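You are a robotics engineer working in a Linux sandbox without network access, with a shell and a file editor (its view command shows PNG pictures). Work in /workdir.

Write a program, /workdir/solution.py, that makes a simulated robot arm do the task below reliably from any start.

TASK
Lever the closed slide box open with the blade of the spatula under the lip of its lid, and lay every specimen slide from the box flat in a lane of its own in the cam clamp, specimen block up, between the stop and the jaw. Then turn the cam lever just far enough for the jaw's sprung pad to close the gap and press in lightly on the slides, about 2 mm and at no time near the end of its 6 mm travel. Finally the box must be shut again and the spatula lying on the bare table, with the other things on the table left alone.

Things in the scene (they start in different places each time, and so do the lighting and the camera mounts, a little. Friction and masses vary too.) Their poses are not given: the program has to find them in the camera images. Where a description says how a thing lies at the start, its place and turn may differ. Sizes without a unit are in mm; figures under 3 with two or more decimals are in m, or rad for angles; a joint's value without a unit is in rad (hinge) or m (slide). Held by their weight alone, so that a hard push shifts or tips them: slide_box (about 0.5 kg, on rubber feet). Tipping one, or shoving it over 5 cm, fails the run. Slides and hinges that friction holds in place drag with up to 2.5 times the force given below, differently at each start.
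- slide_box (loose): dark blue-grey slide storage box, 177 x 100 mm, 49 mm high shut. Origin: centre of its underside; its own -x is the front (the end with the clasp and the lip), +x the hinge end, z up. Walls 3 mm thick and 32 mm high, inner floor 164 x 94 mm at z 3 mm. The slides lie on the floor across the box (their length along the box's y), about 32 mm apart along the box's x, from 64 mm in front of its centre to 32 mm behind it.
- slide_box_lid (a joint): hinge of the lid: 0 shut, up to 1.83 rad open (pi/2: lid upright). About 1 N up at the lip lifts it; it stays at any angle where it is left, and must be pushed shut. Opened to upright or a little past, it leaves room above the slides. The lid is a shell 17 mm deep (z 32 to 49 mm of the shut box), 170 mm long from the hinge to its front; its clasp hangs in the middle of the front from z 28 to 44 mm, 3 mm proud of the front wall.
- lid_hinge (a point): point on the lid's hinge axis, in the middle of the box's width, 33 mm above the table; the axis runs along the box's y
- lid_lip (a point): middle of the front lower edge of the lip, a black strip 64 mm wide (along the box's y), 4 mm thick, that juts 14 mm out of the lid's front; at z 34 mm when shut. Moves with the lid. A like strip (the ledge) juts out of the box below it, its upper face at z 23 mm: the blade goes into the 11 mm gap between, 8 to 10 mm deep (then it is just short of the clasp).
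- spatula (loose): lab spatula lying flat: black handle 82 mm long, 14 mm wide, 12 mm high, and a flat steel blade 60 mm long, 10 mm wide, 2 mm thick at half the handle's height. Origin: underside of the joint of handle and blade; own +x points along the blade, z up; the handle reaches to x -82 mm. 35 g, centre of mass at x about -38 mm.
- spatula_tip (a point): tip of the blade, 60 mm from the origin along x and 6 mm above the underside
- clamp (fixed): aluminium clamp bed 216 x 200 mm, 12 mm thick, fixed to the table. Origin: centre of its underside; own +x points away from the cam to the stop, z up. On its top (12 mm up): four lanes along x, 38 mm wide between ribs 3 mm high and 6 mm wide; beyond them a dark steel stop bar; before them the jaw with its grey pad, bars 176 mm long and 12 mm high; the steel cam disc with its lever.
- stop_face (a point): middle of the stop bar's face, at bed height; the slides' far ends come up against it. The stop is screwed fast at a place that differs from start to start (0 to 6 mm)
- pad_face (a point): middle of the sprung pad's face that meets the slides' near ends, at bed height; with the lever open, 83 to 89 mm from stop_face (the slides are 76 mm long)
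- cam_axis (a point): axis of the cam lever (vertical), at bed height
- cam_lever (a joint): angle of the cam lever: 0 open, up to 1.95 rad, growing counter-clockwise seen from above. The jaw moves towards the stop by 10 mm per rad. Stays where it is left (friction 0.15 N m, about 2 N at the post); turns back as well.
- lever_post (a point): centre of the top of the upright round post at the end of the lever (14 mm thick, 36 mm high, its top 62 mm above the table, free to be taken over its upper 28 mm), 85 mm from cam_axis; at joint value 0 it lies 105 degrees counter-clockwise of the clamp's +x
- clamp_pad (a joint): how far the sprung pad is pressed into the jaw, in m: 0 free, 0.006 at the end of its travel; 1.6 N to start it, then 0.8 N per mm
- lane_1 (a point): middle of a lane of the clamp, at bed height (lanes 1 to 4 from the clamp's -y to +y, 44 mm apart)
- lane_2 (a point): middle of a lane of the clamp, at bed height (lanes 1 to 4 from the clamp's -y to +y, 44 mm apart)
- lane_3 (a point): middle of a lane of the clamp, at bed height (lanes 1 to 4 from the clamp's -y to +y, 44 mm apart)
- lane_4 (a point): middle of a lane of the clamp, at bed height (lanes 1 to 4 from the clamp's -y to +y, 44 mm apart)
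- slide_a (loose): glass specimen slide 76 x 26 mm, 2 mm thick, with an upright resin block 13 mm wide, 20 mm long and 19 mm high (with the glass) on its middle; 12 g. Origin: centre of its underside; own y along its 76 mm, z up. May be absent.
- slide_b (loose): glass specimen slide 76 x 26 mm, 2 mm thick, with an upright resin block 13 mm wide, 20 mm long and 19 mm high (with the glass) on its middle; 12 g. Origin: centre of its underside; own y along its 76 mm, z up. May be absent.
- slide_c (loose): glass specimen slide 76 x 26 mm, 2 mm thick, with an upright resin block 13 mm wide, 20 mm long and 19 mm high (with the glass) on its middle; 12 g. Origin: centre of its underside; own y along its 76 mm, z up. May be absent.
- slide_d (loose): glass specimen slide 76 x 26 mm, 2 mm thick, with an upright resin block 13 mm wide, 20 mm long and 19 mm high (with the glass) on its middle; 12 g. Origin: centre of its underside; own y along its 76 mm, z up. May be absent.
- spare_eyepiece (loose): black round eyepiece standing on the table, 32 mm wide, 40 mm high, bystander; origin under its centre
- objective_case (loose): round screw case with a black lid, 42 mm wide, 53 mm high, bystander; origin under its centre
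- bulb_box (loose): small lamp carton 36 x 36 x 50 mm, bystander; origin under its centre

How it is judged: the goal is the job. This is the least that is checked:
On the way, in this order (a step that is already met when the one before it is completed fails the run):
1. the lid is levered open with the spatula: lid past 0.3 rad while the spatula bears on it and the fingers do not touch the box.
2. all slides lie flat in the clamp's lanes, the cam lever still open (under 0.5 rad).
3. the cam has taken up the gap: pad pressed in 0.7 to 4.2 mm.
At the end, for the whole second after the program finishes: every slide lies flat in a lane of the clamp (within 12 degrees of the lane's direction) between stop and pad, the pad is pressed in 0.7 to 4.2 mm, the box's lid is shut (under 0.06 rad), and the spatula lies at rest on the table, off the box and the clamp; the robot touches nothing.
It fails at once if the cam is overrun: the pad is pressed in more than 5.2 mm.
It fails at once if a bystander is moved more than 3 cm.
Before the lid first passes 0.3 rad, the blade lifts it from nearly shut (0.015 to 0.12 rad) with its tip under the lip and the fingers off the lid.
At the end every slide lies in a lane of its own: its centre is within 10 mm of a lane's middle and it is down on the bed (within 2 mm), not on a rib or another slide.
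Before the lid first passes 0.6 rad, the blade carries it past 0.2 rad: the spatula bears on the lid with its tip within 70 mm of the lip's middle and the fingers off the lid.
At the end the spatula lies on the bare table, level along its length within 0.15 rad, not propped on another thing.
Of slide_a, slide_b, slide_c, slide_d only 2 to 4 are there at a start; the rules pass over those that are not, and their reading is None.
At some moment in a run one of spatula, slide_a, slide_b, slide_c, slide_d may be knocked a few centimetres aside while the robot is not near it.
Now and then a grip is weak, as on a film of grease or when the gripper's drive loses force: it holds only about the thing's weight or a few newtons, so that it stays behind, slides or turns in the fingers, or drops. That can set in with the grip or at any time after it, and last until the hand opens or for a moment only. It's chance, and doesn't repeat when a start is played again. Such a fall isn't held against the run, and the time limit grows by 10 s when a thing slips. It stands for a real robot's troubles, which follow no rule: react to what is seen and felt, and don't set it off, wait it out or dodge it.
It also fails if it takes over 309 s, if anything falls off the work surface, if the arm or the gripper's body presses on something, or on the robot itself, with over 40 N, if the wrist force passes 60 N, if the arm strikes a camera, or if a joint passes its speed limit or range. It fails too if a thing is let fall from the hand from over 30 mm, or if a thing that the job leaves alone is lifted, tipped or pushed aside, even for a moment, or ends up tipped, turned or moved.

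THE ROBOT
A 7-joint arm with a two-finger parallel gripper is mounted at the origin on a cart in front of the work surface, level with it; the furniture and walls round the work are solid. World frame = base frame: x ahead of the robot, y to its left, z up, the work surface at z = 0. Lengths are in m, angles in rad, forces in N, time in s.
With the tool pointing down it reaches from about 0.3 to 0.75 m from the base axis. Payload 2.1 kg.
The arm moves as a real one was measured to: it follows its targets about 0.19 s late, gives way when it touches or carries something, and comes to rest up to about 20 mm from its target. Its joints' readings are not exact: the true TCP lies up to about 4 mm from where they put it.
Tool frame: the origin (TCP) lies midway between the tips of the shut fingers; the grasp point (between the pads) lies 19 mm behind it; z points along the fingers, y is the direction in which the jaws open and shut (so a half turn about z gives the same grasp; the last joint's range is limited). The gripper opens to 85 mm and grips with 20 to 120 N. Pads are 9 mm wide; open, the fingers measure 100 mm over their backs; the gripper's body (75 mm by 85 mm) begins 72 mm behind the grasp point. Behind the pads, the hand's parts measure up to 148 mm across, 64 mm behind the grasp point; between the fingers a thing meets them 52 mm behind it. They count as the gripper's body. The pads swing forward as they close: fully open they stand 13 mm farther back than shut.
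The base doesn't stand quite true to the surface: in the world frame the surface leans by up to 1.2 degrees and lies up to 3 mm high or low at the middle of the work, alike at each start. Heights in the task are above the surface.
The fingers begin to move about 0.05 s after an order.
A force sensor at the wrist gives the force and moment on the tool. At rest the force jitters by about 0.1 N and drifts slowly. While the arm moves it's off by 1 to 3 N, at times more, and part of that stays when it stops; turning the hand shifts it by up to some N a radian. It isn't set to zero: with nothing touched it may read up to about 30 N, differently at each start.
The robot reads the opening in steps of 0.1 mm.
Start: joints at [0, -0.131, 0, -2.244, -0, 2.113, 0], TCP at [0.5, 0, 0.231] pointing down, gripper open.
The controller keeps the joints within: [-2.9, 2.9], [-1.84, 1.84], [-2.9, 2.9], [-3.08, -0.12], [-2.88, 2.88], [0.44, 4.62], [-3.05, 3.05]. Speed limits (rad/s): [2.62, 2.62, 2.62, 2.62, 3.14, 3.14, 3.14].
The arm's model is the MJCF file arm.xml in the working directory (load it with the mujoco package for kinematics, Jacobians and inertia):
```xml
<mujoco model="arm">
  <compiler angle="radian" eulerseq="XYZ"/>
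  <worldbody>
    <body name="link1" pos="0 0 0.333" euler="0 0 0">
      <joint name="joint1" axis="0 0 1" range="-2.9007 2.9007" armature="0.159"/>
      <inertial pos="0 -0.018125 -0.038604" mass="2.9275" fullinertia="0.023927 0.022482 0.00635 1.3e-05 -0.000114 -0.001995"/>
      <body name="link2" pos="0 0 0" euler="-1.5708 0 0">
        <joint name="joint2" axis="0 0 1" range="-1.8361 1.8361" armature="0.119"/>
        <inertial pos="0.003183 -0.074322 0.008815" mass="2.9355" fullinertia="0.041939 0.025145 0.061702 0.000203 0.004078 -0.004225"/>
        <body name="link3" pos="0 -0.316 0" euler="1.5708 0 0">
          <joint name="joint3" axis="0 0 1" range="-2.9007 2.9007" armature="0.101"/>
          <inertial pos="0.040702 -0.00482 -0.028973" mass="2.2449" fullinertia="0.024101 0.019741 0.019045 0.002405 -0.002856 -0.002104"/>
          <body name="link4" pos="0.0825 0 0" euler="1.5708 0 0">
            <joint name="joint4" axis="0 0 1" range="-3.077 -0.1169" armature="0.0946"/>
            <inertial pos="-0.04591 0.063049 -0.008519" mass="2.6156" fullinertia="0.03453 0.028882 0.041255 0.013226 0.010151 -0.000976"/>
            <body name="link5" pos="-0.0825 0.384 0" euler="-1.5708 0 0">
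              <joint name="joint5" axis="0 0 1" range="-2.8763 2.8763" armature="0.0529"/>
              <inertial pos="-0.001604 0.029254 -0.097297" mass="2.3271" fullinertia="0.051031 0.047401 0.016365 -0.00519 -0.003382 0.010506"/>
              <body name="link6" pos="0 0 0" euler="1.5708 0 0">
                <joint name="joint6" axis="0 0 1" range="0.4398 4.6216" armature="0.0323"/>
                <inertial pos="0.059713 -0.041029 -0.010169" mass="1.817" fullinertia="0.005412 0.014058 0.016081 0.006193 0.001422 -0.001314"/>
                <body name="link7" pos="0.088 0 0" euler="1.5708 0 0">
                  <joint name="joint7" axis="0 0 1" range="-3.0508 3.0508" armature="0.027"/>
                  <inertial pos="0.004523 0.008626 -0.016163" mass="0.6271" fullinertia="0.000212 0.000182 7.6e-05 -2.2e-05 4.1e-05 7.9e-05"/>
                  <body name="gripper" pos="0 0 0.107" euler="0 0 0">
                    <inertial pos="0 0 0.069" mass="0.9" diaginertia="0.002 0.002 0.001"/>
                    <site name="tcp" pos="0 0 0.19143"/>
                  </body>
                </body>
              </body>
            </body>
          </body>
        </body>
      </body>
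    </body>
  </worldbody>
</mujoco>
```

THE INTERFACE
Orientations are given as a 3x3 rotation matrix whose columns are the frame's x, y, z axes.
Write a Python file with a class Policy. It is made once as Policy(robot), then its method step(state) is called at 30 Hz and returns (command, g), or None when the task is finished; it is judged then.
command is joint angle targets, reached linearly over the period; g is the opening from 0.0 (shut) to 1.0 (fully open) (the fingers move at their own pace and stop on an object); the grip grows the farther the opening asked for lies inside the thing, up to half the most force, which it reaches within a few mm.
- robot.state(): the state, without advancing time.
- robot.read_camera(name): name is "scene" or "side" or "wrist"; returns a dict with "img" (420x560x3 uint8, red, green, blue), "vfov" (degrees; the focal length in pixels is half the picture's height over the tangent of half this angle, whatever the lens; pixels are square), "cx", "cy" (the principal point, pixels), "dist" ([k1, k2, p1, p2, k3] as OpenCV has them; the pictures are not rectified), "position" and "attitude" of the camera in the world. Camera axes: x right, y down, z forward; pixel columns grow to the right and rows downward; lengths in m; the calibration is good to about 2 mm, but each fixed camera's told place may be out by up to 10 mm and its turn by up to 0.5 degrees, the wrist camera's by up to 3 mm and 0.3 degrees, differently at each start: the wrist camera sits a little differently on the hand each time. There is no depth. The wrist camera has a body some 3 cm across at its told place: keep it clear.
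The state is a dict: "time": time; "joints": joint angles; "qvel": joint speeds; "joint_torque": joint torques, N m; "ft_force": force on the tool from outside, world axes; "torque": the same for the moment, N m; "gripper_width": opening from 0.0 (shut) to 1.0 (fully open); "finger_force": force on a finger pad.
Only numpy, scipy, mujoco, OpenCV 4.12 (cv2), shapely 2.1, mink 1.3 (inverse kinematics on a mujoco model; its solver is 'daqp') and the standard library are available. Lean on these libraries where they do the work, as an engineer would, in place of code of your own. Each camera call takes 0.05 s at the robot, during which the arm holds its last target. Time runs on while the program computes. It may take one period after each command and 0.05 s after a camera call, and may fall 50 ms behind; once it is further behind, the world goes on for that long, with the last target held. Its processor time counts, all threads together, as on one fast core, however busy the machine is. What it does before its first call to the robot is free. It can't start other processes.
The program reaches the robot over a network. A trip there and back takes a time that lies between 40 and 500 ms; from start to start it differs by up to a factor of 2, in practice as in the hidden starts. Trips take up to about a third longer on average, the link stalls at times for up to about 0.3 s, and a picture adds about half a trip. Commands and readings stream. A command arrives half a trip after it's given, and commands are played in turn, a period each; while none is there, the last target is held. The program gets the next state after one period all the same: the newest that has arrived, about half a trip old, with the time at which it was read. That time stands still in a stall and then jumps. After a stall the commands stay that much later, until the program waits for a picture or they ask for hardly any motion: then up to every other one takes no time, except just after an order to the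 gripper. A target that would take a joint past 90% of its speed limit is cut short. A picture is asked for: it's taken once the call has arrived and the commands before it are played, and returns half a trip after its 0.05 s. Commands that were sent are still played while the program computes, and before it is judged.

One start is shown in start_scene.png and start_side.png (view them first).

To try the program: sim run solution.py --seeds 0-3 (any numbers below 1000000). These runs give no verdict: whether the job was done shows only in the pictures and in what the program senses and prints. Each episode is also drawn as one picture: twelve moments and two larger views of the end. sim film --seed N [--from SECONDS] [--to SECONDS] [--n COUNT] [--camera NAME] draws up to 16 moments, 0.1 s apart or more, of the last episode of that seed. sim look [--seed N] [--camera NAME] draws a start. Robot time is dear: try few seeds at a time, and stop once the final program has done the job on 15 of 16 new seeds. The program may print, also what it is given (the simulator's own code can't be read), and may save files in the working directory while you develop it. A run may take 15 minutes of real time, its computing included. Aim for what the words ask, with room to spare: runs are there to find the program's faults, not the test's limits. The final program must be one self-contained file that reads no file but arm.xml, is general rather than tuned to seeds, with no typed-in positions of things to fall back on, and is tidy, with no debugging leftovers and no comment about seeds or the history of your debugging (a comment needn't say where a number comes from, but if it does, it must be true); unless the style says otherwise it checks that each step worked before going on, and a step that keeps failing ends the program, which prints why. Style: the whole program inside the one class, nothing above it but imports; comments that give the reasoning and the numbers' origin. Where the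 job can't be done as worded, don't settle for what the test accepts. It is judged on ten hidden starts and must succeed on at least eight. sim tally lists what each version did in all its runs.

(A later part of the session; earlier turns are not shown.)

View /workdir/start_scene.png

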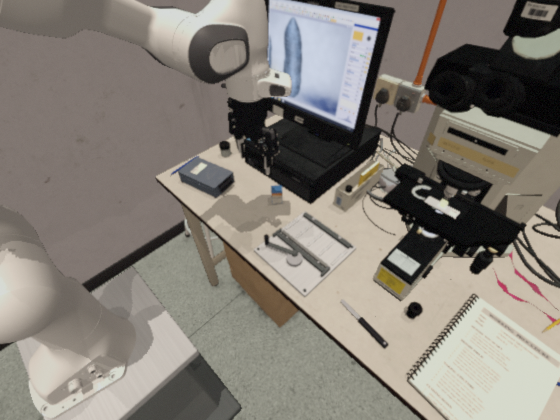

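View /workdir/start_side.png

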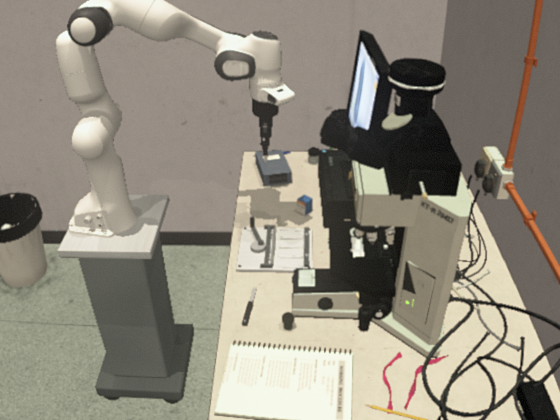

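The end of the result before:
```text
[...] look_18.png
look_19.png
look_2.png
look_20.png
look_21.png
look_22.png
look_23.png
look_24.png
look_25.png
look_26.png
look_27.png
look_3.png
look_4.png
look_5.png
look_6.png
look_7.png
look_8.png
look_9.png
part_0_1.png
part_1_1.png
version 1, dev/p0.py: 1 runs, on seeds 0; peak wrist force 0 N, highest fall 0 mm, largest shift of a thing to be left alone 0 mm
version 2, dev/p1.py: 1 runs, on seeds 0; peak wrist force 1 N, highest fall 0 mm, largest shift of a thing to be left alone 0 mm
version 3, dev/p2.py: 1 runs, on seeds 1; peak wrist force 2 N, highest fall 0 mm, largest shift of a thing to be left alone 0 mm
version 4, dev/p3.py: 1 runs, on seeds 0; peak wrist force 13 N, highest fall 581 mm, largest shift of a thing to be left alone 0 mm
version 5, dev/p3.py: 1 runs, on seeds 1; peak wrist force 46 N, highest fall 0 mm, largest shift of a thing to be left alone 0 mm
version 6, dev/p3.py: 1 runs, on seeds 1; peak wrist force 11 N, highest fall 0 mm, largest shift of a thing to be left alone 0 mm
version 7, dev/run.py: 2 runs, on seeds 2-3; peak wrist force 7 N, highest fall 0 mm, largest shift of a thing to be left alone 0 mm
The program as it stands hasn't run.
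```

```bash
cd /workdir && cat -n solution.py | sed -n 900,1200p
```

```text
   900	
   901	    @staticmethod
   902	    def best(fits):
   903	        return max(fits, key=lambda f: 3 * f[1].sum() - f[2].sum())  # a miss costs half of what a hit earns
   904	
   905	    def chart(self, views, height, feature):
   906	        """A top-down map of the bench, true for things at this height, of a feature of the colours."""
   907	        x0, x1, y0, y1 = self.BENCH
   908	        grid = np.stack(np.broadcast_arrays(np.arange(x0, x1, self.CELL)[:, None], np.arange(y0, y1, self.CELL), height), -1)
   909	        total, count = np.zeros((2, *grid.shape[:2]), np.float32)
   910	        for view in views:
   911	            uv = self.project(view, grid)
   912	            seen = self.sample(view["clear"], uv, cv2.INTER_NEAREST)
   913	            img = self.sample(view["img"], uv)
   914	            img[seen == 0] = np.median(img[seen > 0], axis=0)
   915	            total += feature(img) * seen
   916	            count += seen
   917	        return total / np.maximum(count, 1)
   918	
   919	    @staticmethod
   920	    def darkness(img):
   921	        """How much darker than its surroundings something under 38 mm wide is; wide shadows drop out."""
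   922	        grey = img.mean(2) + 5
   923	        return np.clip(.85 - grey / cv2.morphologyEx(grey, cv2.MORPH_CLOSE, np.ones((19, 19))), 0, .55)
   924	
   925	    @staticmethod
   926	    def blueness(img):
   927	        """Above the bench's: about 0.2 for the box and 0.5 for the carton's top."""
   928	        blue = (img[..., 2] - img[..., 0]) / (img[..., 2] + img[..., 0] + 20)
   929	        return blue - np.median(blue)
   930	
   931	    def stamp(self, canvas, solid, corner, value):
   932	        """Fills a solid's outline in a chart whose first cell is at this corner."""
   933	        cells = (solid[:, :2] - corner)[:, ::-1] / self.CELL
   934	        cv2.fillConvexPoly(canvas, cv2.convexHull(np.round(cells * 16).astype(np.int32)), value, shift=4)
   935	
   936	    def search(self, chart, solids, yaws, count=1):
   937	        """The poses at which the chart is highest inside the solids, compared with 10 mm around them."""
   938	        half = int(np.linalg.norm(np.vstack(solids)[:, :2], axis=1).max() / self.CELL) + 6
   939	        first, _, count_y, _ = cv2.boundingRect((chart > 0).astype(np.uint8))
   940	        chart = chart[:, first:first + max(count_y, 1)]  # only the part that was in view, for speed
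   941	        best, turn = np.full(chart.shape, -np.inf), np.zeros(chart.shape)
   942	        for yaw in yaws:
   943	            shape, T = np.zeros((2 * half + 1,) * 2, np.uint8), self.frame([0, 0, 0, yaw, 0, 0])
   944	            for solid in solids:
   945	                self.stamp(shape, self.place(T, solid), -half * self.CELL, 1)
   946	            ring = cv2.dilate(shape, cv2.getStructuringElement(cv2.MORPH_ELLIPSE, (11, 11))) - shape
   947	            score = cv2.filter2D(chart, -1, np.float32(shape / shape.sum() - ring / ring.sum()), borderType=cv2.BORDER_CONSTANT)
   948	            turn[score > best] = yaw
   949	            best = np.maximum(best, score)
   950	        return [np.array([self.BENCH[0] + i * self.CELL, self.BENCH[2] + (first + j) * self.CELL, 0, turn[i, j], 0, 0])
   951	                for i, j in self.peaks(best, 15, 0)[:count]]
   952	
   953	    @staticmethod
   954	    def peaks(score, apart, least):
   955	        cells = np.argwhere((score == cv2.dilate(score, np.ones((apart, apart)))) & (score > least))
   956	        return cells[np.argsort(-score[tuple(cells.T)])]
   957	
   958	    # --------------------------------------------------------------------------------- finding things
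   959	
   960	    def calibrate(self, views):
   961	        """Corrects the camera's told place on the hand, from the black pads of the open fingers."""
   962	        def pads(x):
   963	            return [self.block(-4.5, 4.5, s * 42.5, s * 43.8, -52, -13) - x for s in (-1, 1)]
   964	        clear = np.zeros_like(views[0]["clear"])
   965	        clear[:300] = 1  # farther down the pads merge with the black knuckles
   966	        in_hand = [dict(v, R=v["hand"][:3, :3].T @ v["R"], p=self.place(np.linalg.inv(v["hand"]), v["p"]), clear=clear)
   967	                   for v in views]
   968	        shift, good, seen = self.fit(in_hand, pads, np.zeros(3), [.003] * 3, (10, 8, 5, 3, 2))
   969	        if good.sum() < .5 * seen.sum():
   970	            raise self.Setback("the fingers' pads are not to be seen")
   971	        self.eye += shift
   972	        for view in views:
   973	            view["p"] = view["p"] + view["hand"][:3, :3] @ shift
   974	
   975	    def find_box(self, views):
   976	        chart = np.clip(self.chart(views, .049, self.blueness), 0, .15)
   977	        guess, = self.search(chart, [self.block(-85, 85, -50, 50, 0, 49)], np.arange(0, np.pi, .07))
   978	        guesses = [np.r_[guess - [0, 0, 0, flip, 0, 0], 0] for flip in (0, np.pi)]  # the lip tells the front
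   979	        box, good, seen = self.best(self.fit(views, self.box_solids, g, [.01, .01, .003, .1, 0, 0, 0], (10, 8, 5, 3, 2), self.BLUE)
   980	                                    for g in guesses)
   981	        if good.sum() < max(.35 * seen.sum(), 60):
   982	            raise self.Setback("the box is not to be seen")
   983	        return box
   984	
   985	    def measure_box(self, view):
   986	        """Updates the box's pose and returns the lid's angle, which may be any."""
   987	        guesses = [np.r_[self.box[:6], angle] for angle in np.arange(0, 1.85, .09)]
   988	        fits = [self.fit([view], self.box_solids, g, [.002, .002, 0, .01, 0, 0, .05], (10, 6, 3, 2), self.BLUE) for g in guesses]
   989	        box, good, seen = self.best(f for f in fits if f[0][6] > -.04)  # a lid sunk in the box mimics an open one
   990	        if good.sum() < max(.35 * seen.sum(), 30):
   991	            raise self.Setback("the box is not where it was")
   992	        self.box = box
   993	        return box[6]
   994	
   995	    def find_clamp(self, views):
   996	        rest = [.15, 82, 0]  # the lever nearly open, the stop in the middle of its range
   997	        guess, = self.search(self.chart(views, .024, self.darkness), self.clamp_solids([0] * 6 + rest), np.arange(-1, 1, .04))
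   998	        guesses = [np.r_[guess, angle, rest[1:]] for angle in (0, .15, .3)]
   999	        clamp, good, seen = self.best(self.fit(views, self.clamp_solids, g, [.01, .01, .003, .1, .005, .005, .1, 3, 0], (10, 8, 5, 3, 2))
  1000	                                      for g in guesses)
  1001	        if good.sum() < max(.4 * seen.sum(), 150):
  1002	            raise self.Setback("the clamp is not to be seen")
  1003	        return clamp
  1004	
  1005	    def measure_clamp(self, view):
  1006	        """Updates the clamp, lever, stop and pad. If the lever is not where it was left, all its range is tried."""
  1007	        for angles in ([self.clamp[6]], np.arange(0, 1.95, .12)):
  1008	            guesses = [np.r_[self.clamp[:6], a, self.clamp[7], np.clip(self.press() + 10 * (a - self.clamp[6]), 0, 6)]
  1009	                       for a in angles]
  1010	            clamp, good, seen = self.best(self.fit([view], self.clamp_solids, g, [.005, .005, .002, .02, .002, .002, .1, 2, 1])
  1011	                                          for g in guesses)
  1012	            if good[3:5].sum() > .5 * seen[3:5].sum() and good[0] > .5 * seen[0] > 0:
  1013	                self.clamp = clamp
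  1014	                return
  1015	        raise self.Setback("the clamp's lever and stop are not to be made out")
  1016	
  1017	    def find_carton(self, views):
  1018	        """The one bystander that may stand between the box and the clamp."""
  1019	        chart = np.clip(self.chart(views, .05, self.blueness) - .25, 0, .15)
  1020	        found = self.search(chart, [self.block(-18, 18, -18, 18, 0, 50)], np.arange(0, np.pi / 2, .3))
  1021	        if not found:
  1022	            raise self.Setback("the carton is not to be seen")
  1023	        return found[0][:2]
  1024	
  1025	    def find_spatula(self, views):
  1026	        """A dark bar of the handle's size, told from other bars, and its ends from each other, by the
  1027	        bright rivet near its tail and by the steel blade, which is bluer than the bench beside it."""
  1028	        chart = self.chart(views, .01, self.darkness)
  1029	        for solid in self.clamp_solids(self.clamp):
  1030	            self.stamp(chart, solid, self.BENCH[::2], 0)
  1031	        spots = np.array([[(x, y, 12) for x in (-76.5, -75, -73.5) for y in (-1.5, 0, 1.5)],
  1032	                          [(x, 0, 12) for x in np.linspace(-66, -10, 9)],
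  1033	                          *([(x, y, 7) for x in np.linspace(12, 52, 9)] for y in (0, -11, 11))]) / 1000
  1034	        best, found = 1., None
  1035	        for guess in self.search(chart, [self.block(-41, 41, -6, 6, 0, 12)], np.arange(0, np.pi, .07), 5):
  1036	            for yaw in (guess[3], guess[3] - np.pi):
  1037	                start = [guess[0] + .041 * np.cos(yaw), guess[1] + .041 * np.sin(yaw), self.floor(guess), yaw, 0, 0]
  1038	                pose, good, seen = self.fit(views, self.handle_solids, start, [.01, .01, 0, .1, 0, 0])
  1039	                for view in views:
  1040	                    uv = self.project(view, self.place(self.frame(pose), spots))
  1041	                    if good.sum() < .6 * seen.sum() or not self.sample(view["clear"], uv[:2], cv2.INTER_NEAREST).all():
  1042	                        continue
  1043	                    colours = self.sample(view["img"], uv)
  1044	                    grey, blue = colours.mean(2), np.median(self.blueness(colours), axis=1)
  1045	                    rivet = np.clip((grey[0].max() - grey[1].max()) / 25, 0, 2)
  1046	                    score = rivet + np.clip((blue[2] - blue[3:].max()) / .025, 0, 1.5) + good.sum() / seen.sum() - 1
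  1047	                    if score > best:
  1048	                        best, found = score, pose
  1049	        return found
  1050	
  1051	    def rate_slides(self, view, ink, poses):
  1052	        """How well a slide at each pose explains the picture, 0 to 1. No one sign is enough: the outline of
  1053	        the glass is faint on the lit bed, the label's writing in the glare of the box."""
  1054	        rim = [[(s * (13 + d), y, 2) for s in (-1, 1) for y in np.linspace(-34, 34, 9)]
  1055	               + [(x, s * (38 + d), 2) for s in (-1, 1) for x in (-8, 0, 8)] for d in (-1.2, 1.2)]
  1056	        groups = [*rim,
  1057	                  [(4.8 + x, -28.3 + y, 2) for x in (-1.5, 0, 1.5) for y in (-4.5, -3, -1.5, 1.5, 3, 4.5)],  # the writing
  1058	                  [(4.8 + x, -28.3 + y, 2) for x, y in ((-5, -4), (-5, 0), (-5, 4), (-9, 0), (5, -3), (5, 3), (0, 8), (0, -8))],
  1059	                  [(x, y, 19) for x in (-4.5, 0, 4.5) for y in (-8, 0, 8)],  # the block's top
  1060	                  [(x, y, 10) for x in (-5, 0, 5) for y in (-14, 14)]]
  1061	        x, y, z = np.vstack(groups).T / 1000
  1062	        cos, sin = np.cos(poses[:, 3:4]), np.sin(poses[:, 3:4])
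  1063	        uv = self.project(view, np.stack(np.broadcast_arrays(cos * x - sin * y, sin * x + cos * y, z), -1) + poses[:, None, :3])
  1064	        cuts = np.cumsum([len(g) for g in groups])[:-1]
  1065	        inner, outer, _, _, top, beside = np.split(self.sample(view["img"], uv), cuts, axis=1)
  1066	        _, _, writing, blank, _, _ = np.split(self.sample(ink, uv), cuts, axis=1)
  1067	        seen = self.sample(view["clear"], uv[:, :cuts[0]], cv2.INTER_NEAREST)
  1068	        pale = inner[..., 1] > .55 * view["white"]
  1069	        outline = (np.tanh(np.linalg.norm(inner - outer, axis=2) / 25) * pale * seen).sum(1) / np.maximum(seen.sum(1), 16)
  1070	        label = np.tanh(np.maximum(writing.mean(1) - 1.5 * blank.mean(1), 0) / 4)
  1071	        block = np.tanh(np.maximum(top[..., 1].mean(1, keepdims=True) - beside[..., 1], 0) / 15).mean(1)
  1072	        white = np.clip((top[..., 1] / view["white"] - .9) / .07, 0, 1).mean(1)
  1073	        return white * (outline + label + block) / 3
  1074	
  1075	    def find_slides(self, view):
  1076	        """Slides are tried at every turn about each white blob, as its block, and each blue one, as its writing."""
  1077	        img, small = view["img"], np.ones((9, 9))
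  1078	        view["white"] = np.percentile(img[..., 1], 99.9)
  1079	        blue = cv2.GaussianBlur(img[..., 2] - img[..., :2].mean(2), (0, 0), .7)
  1080	        ink = np.minimum(cv2.morphologyEx(blue, cv2.MORPH_TOPHAT, small),
  1081	                         cv2.morphologyEx(img.mean(2), cv2.MORPH_BLACKHAT, small) / 3) * view["clear"]
  1082	        size = int(.013 * view["K"][0, 0] / view["p"][2]) | 1  # the block's width in pixels
  1083	        green = cv2.GaussianBlur(img[..., 1], (0, 0), 1.5)
  1084	        blobs = np.minimum(cv2.morphologyEx(green, cv2.MORPH_TOPHAT, np.ones((2 * size + 1,) * 2)), 30)
  1085	        blobs = cv2.GaussianBlur(blobs * (green > .95 * view["white"]) * view["clear"], (0, 0), size / 3)
  1086	        marks = cv2.GaussianBlur(np.minimum(ink, 12) * (green > .4 * view["white"]), (0, 0), size / 6)
  1087	        steps = np.array([(x, y, 0, yaw, 0, 0) for x in (-1, 0, 1) for y in (-1, 0, 1) for yaw in (-1, 0, 1)])
  1088	        turns = np.arange(0, 2 * np.pi, .08)
  1089	        guesses = []
  1090	        for cells, (x, y, z) in ((self.peaks(blobs, size, 6), (0, 0, .0105)), (self.peaks(marks, size, 2), (.0048, -.0283, .002))):
  1091	            for v, u in cells[:24]:
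  1092	                ray = view["R"] @ np.linalg.solve(view["K"], [u, v, 1])
  1093	                floor = self.floor(view["p"] + ray * (z + .005 - view["p"][2]) / ray[2])
  1094	                p = view["p"] + ray * (floor + z - view["p"][2]) / ray[2]
  1095	                poses = np.c_[p[0] - x * np.cos(turns) + y * np.sin(turns), p[1] - x * np.sin(turns) - y * np.cos(turns),
  1096	                              floor + 0 * turns, turns, np.zeros((len(turns), 2))]
  1097	                poses = (poses[:, None] + steps[1::3] * .002).reshape(-1, 6)
  1098	                for stride in (1, 1, .5, .5, .25, 0):  # uphill in shrinking steps
  1099	                    score = self.rate_slides(view, ink, poses)
  1100	                    best = poses[score.argmax()]
  1101	                    if score.max() < .3:
  1102	                        break
  1103	                    poses = best + steps * [.001, .001, 0, .03, 0, 0] * stride
  1104	                guesses.append((score.max(), best))
  1105	        slides = []
  1106	        for score, guess in sorted(guesses, key=lambda g: -g[0]):
  1107	            # A white label can pass for a block, but it lies on the glass of a better guess.
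  1108	            if not any((np.abs(self.local(s, guess)[:2]) < [.014, .04]).all() for s in slides):
  1109	                self.trace(score, guess)
  1110	                if score > .62:
  1111	                    slides.append(guess)
  1112	        return slides
  1113	
  1114	    def trace(self, *a):
  1115	        pass
```

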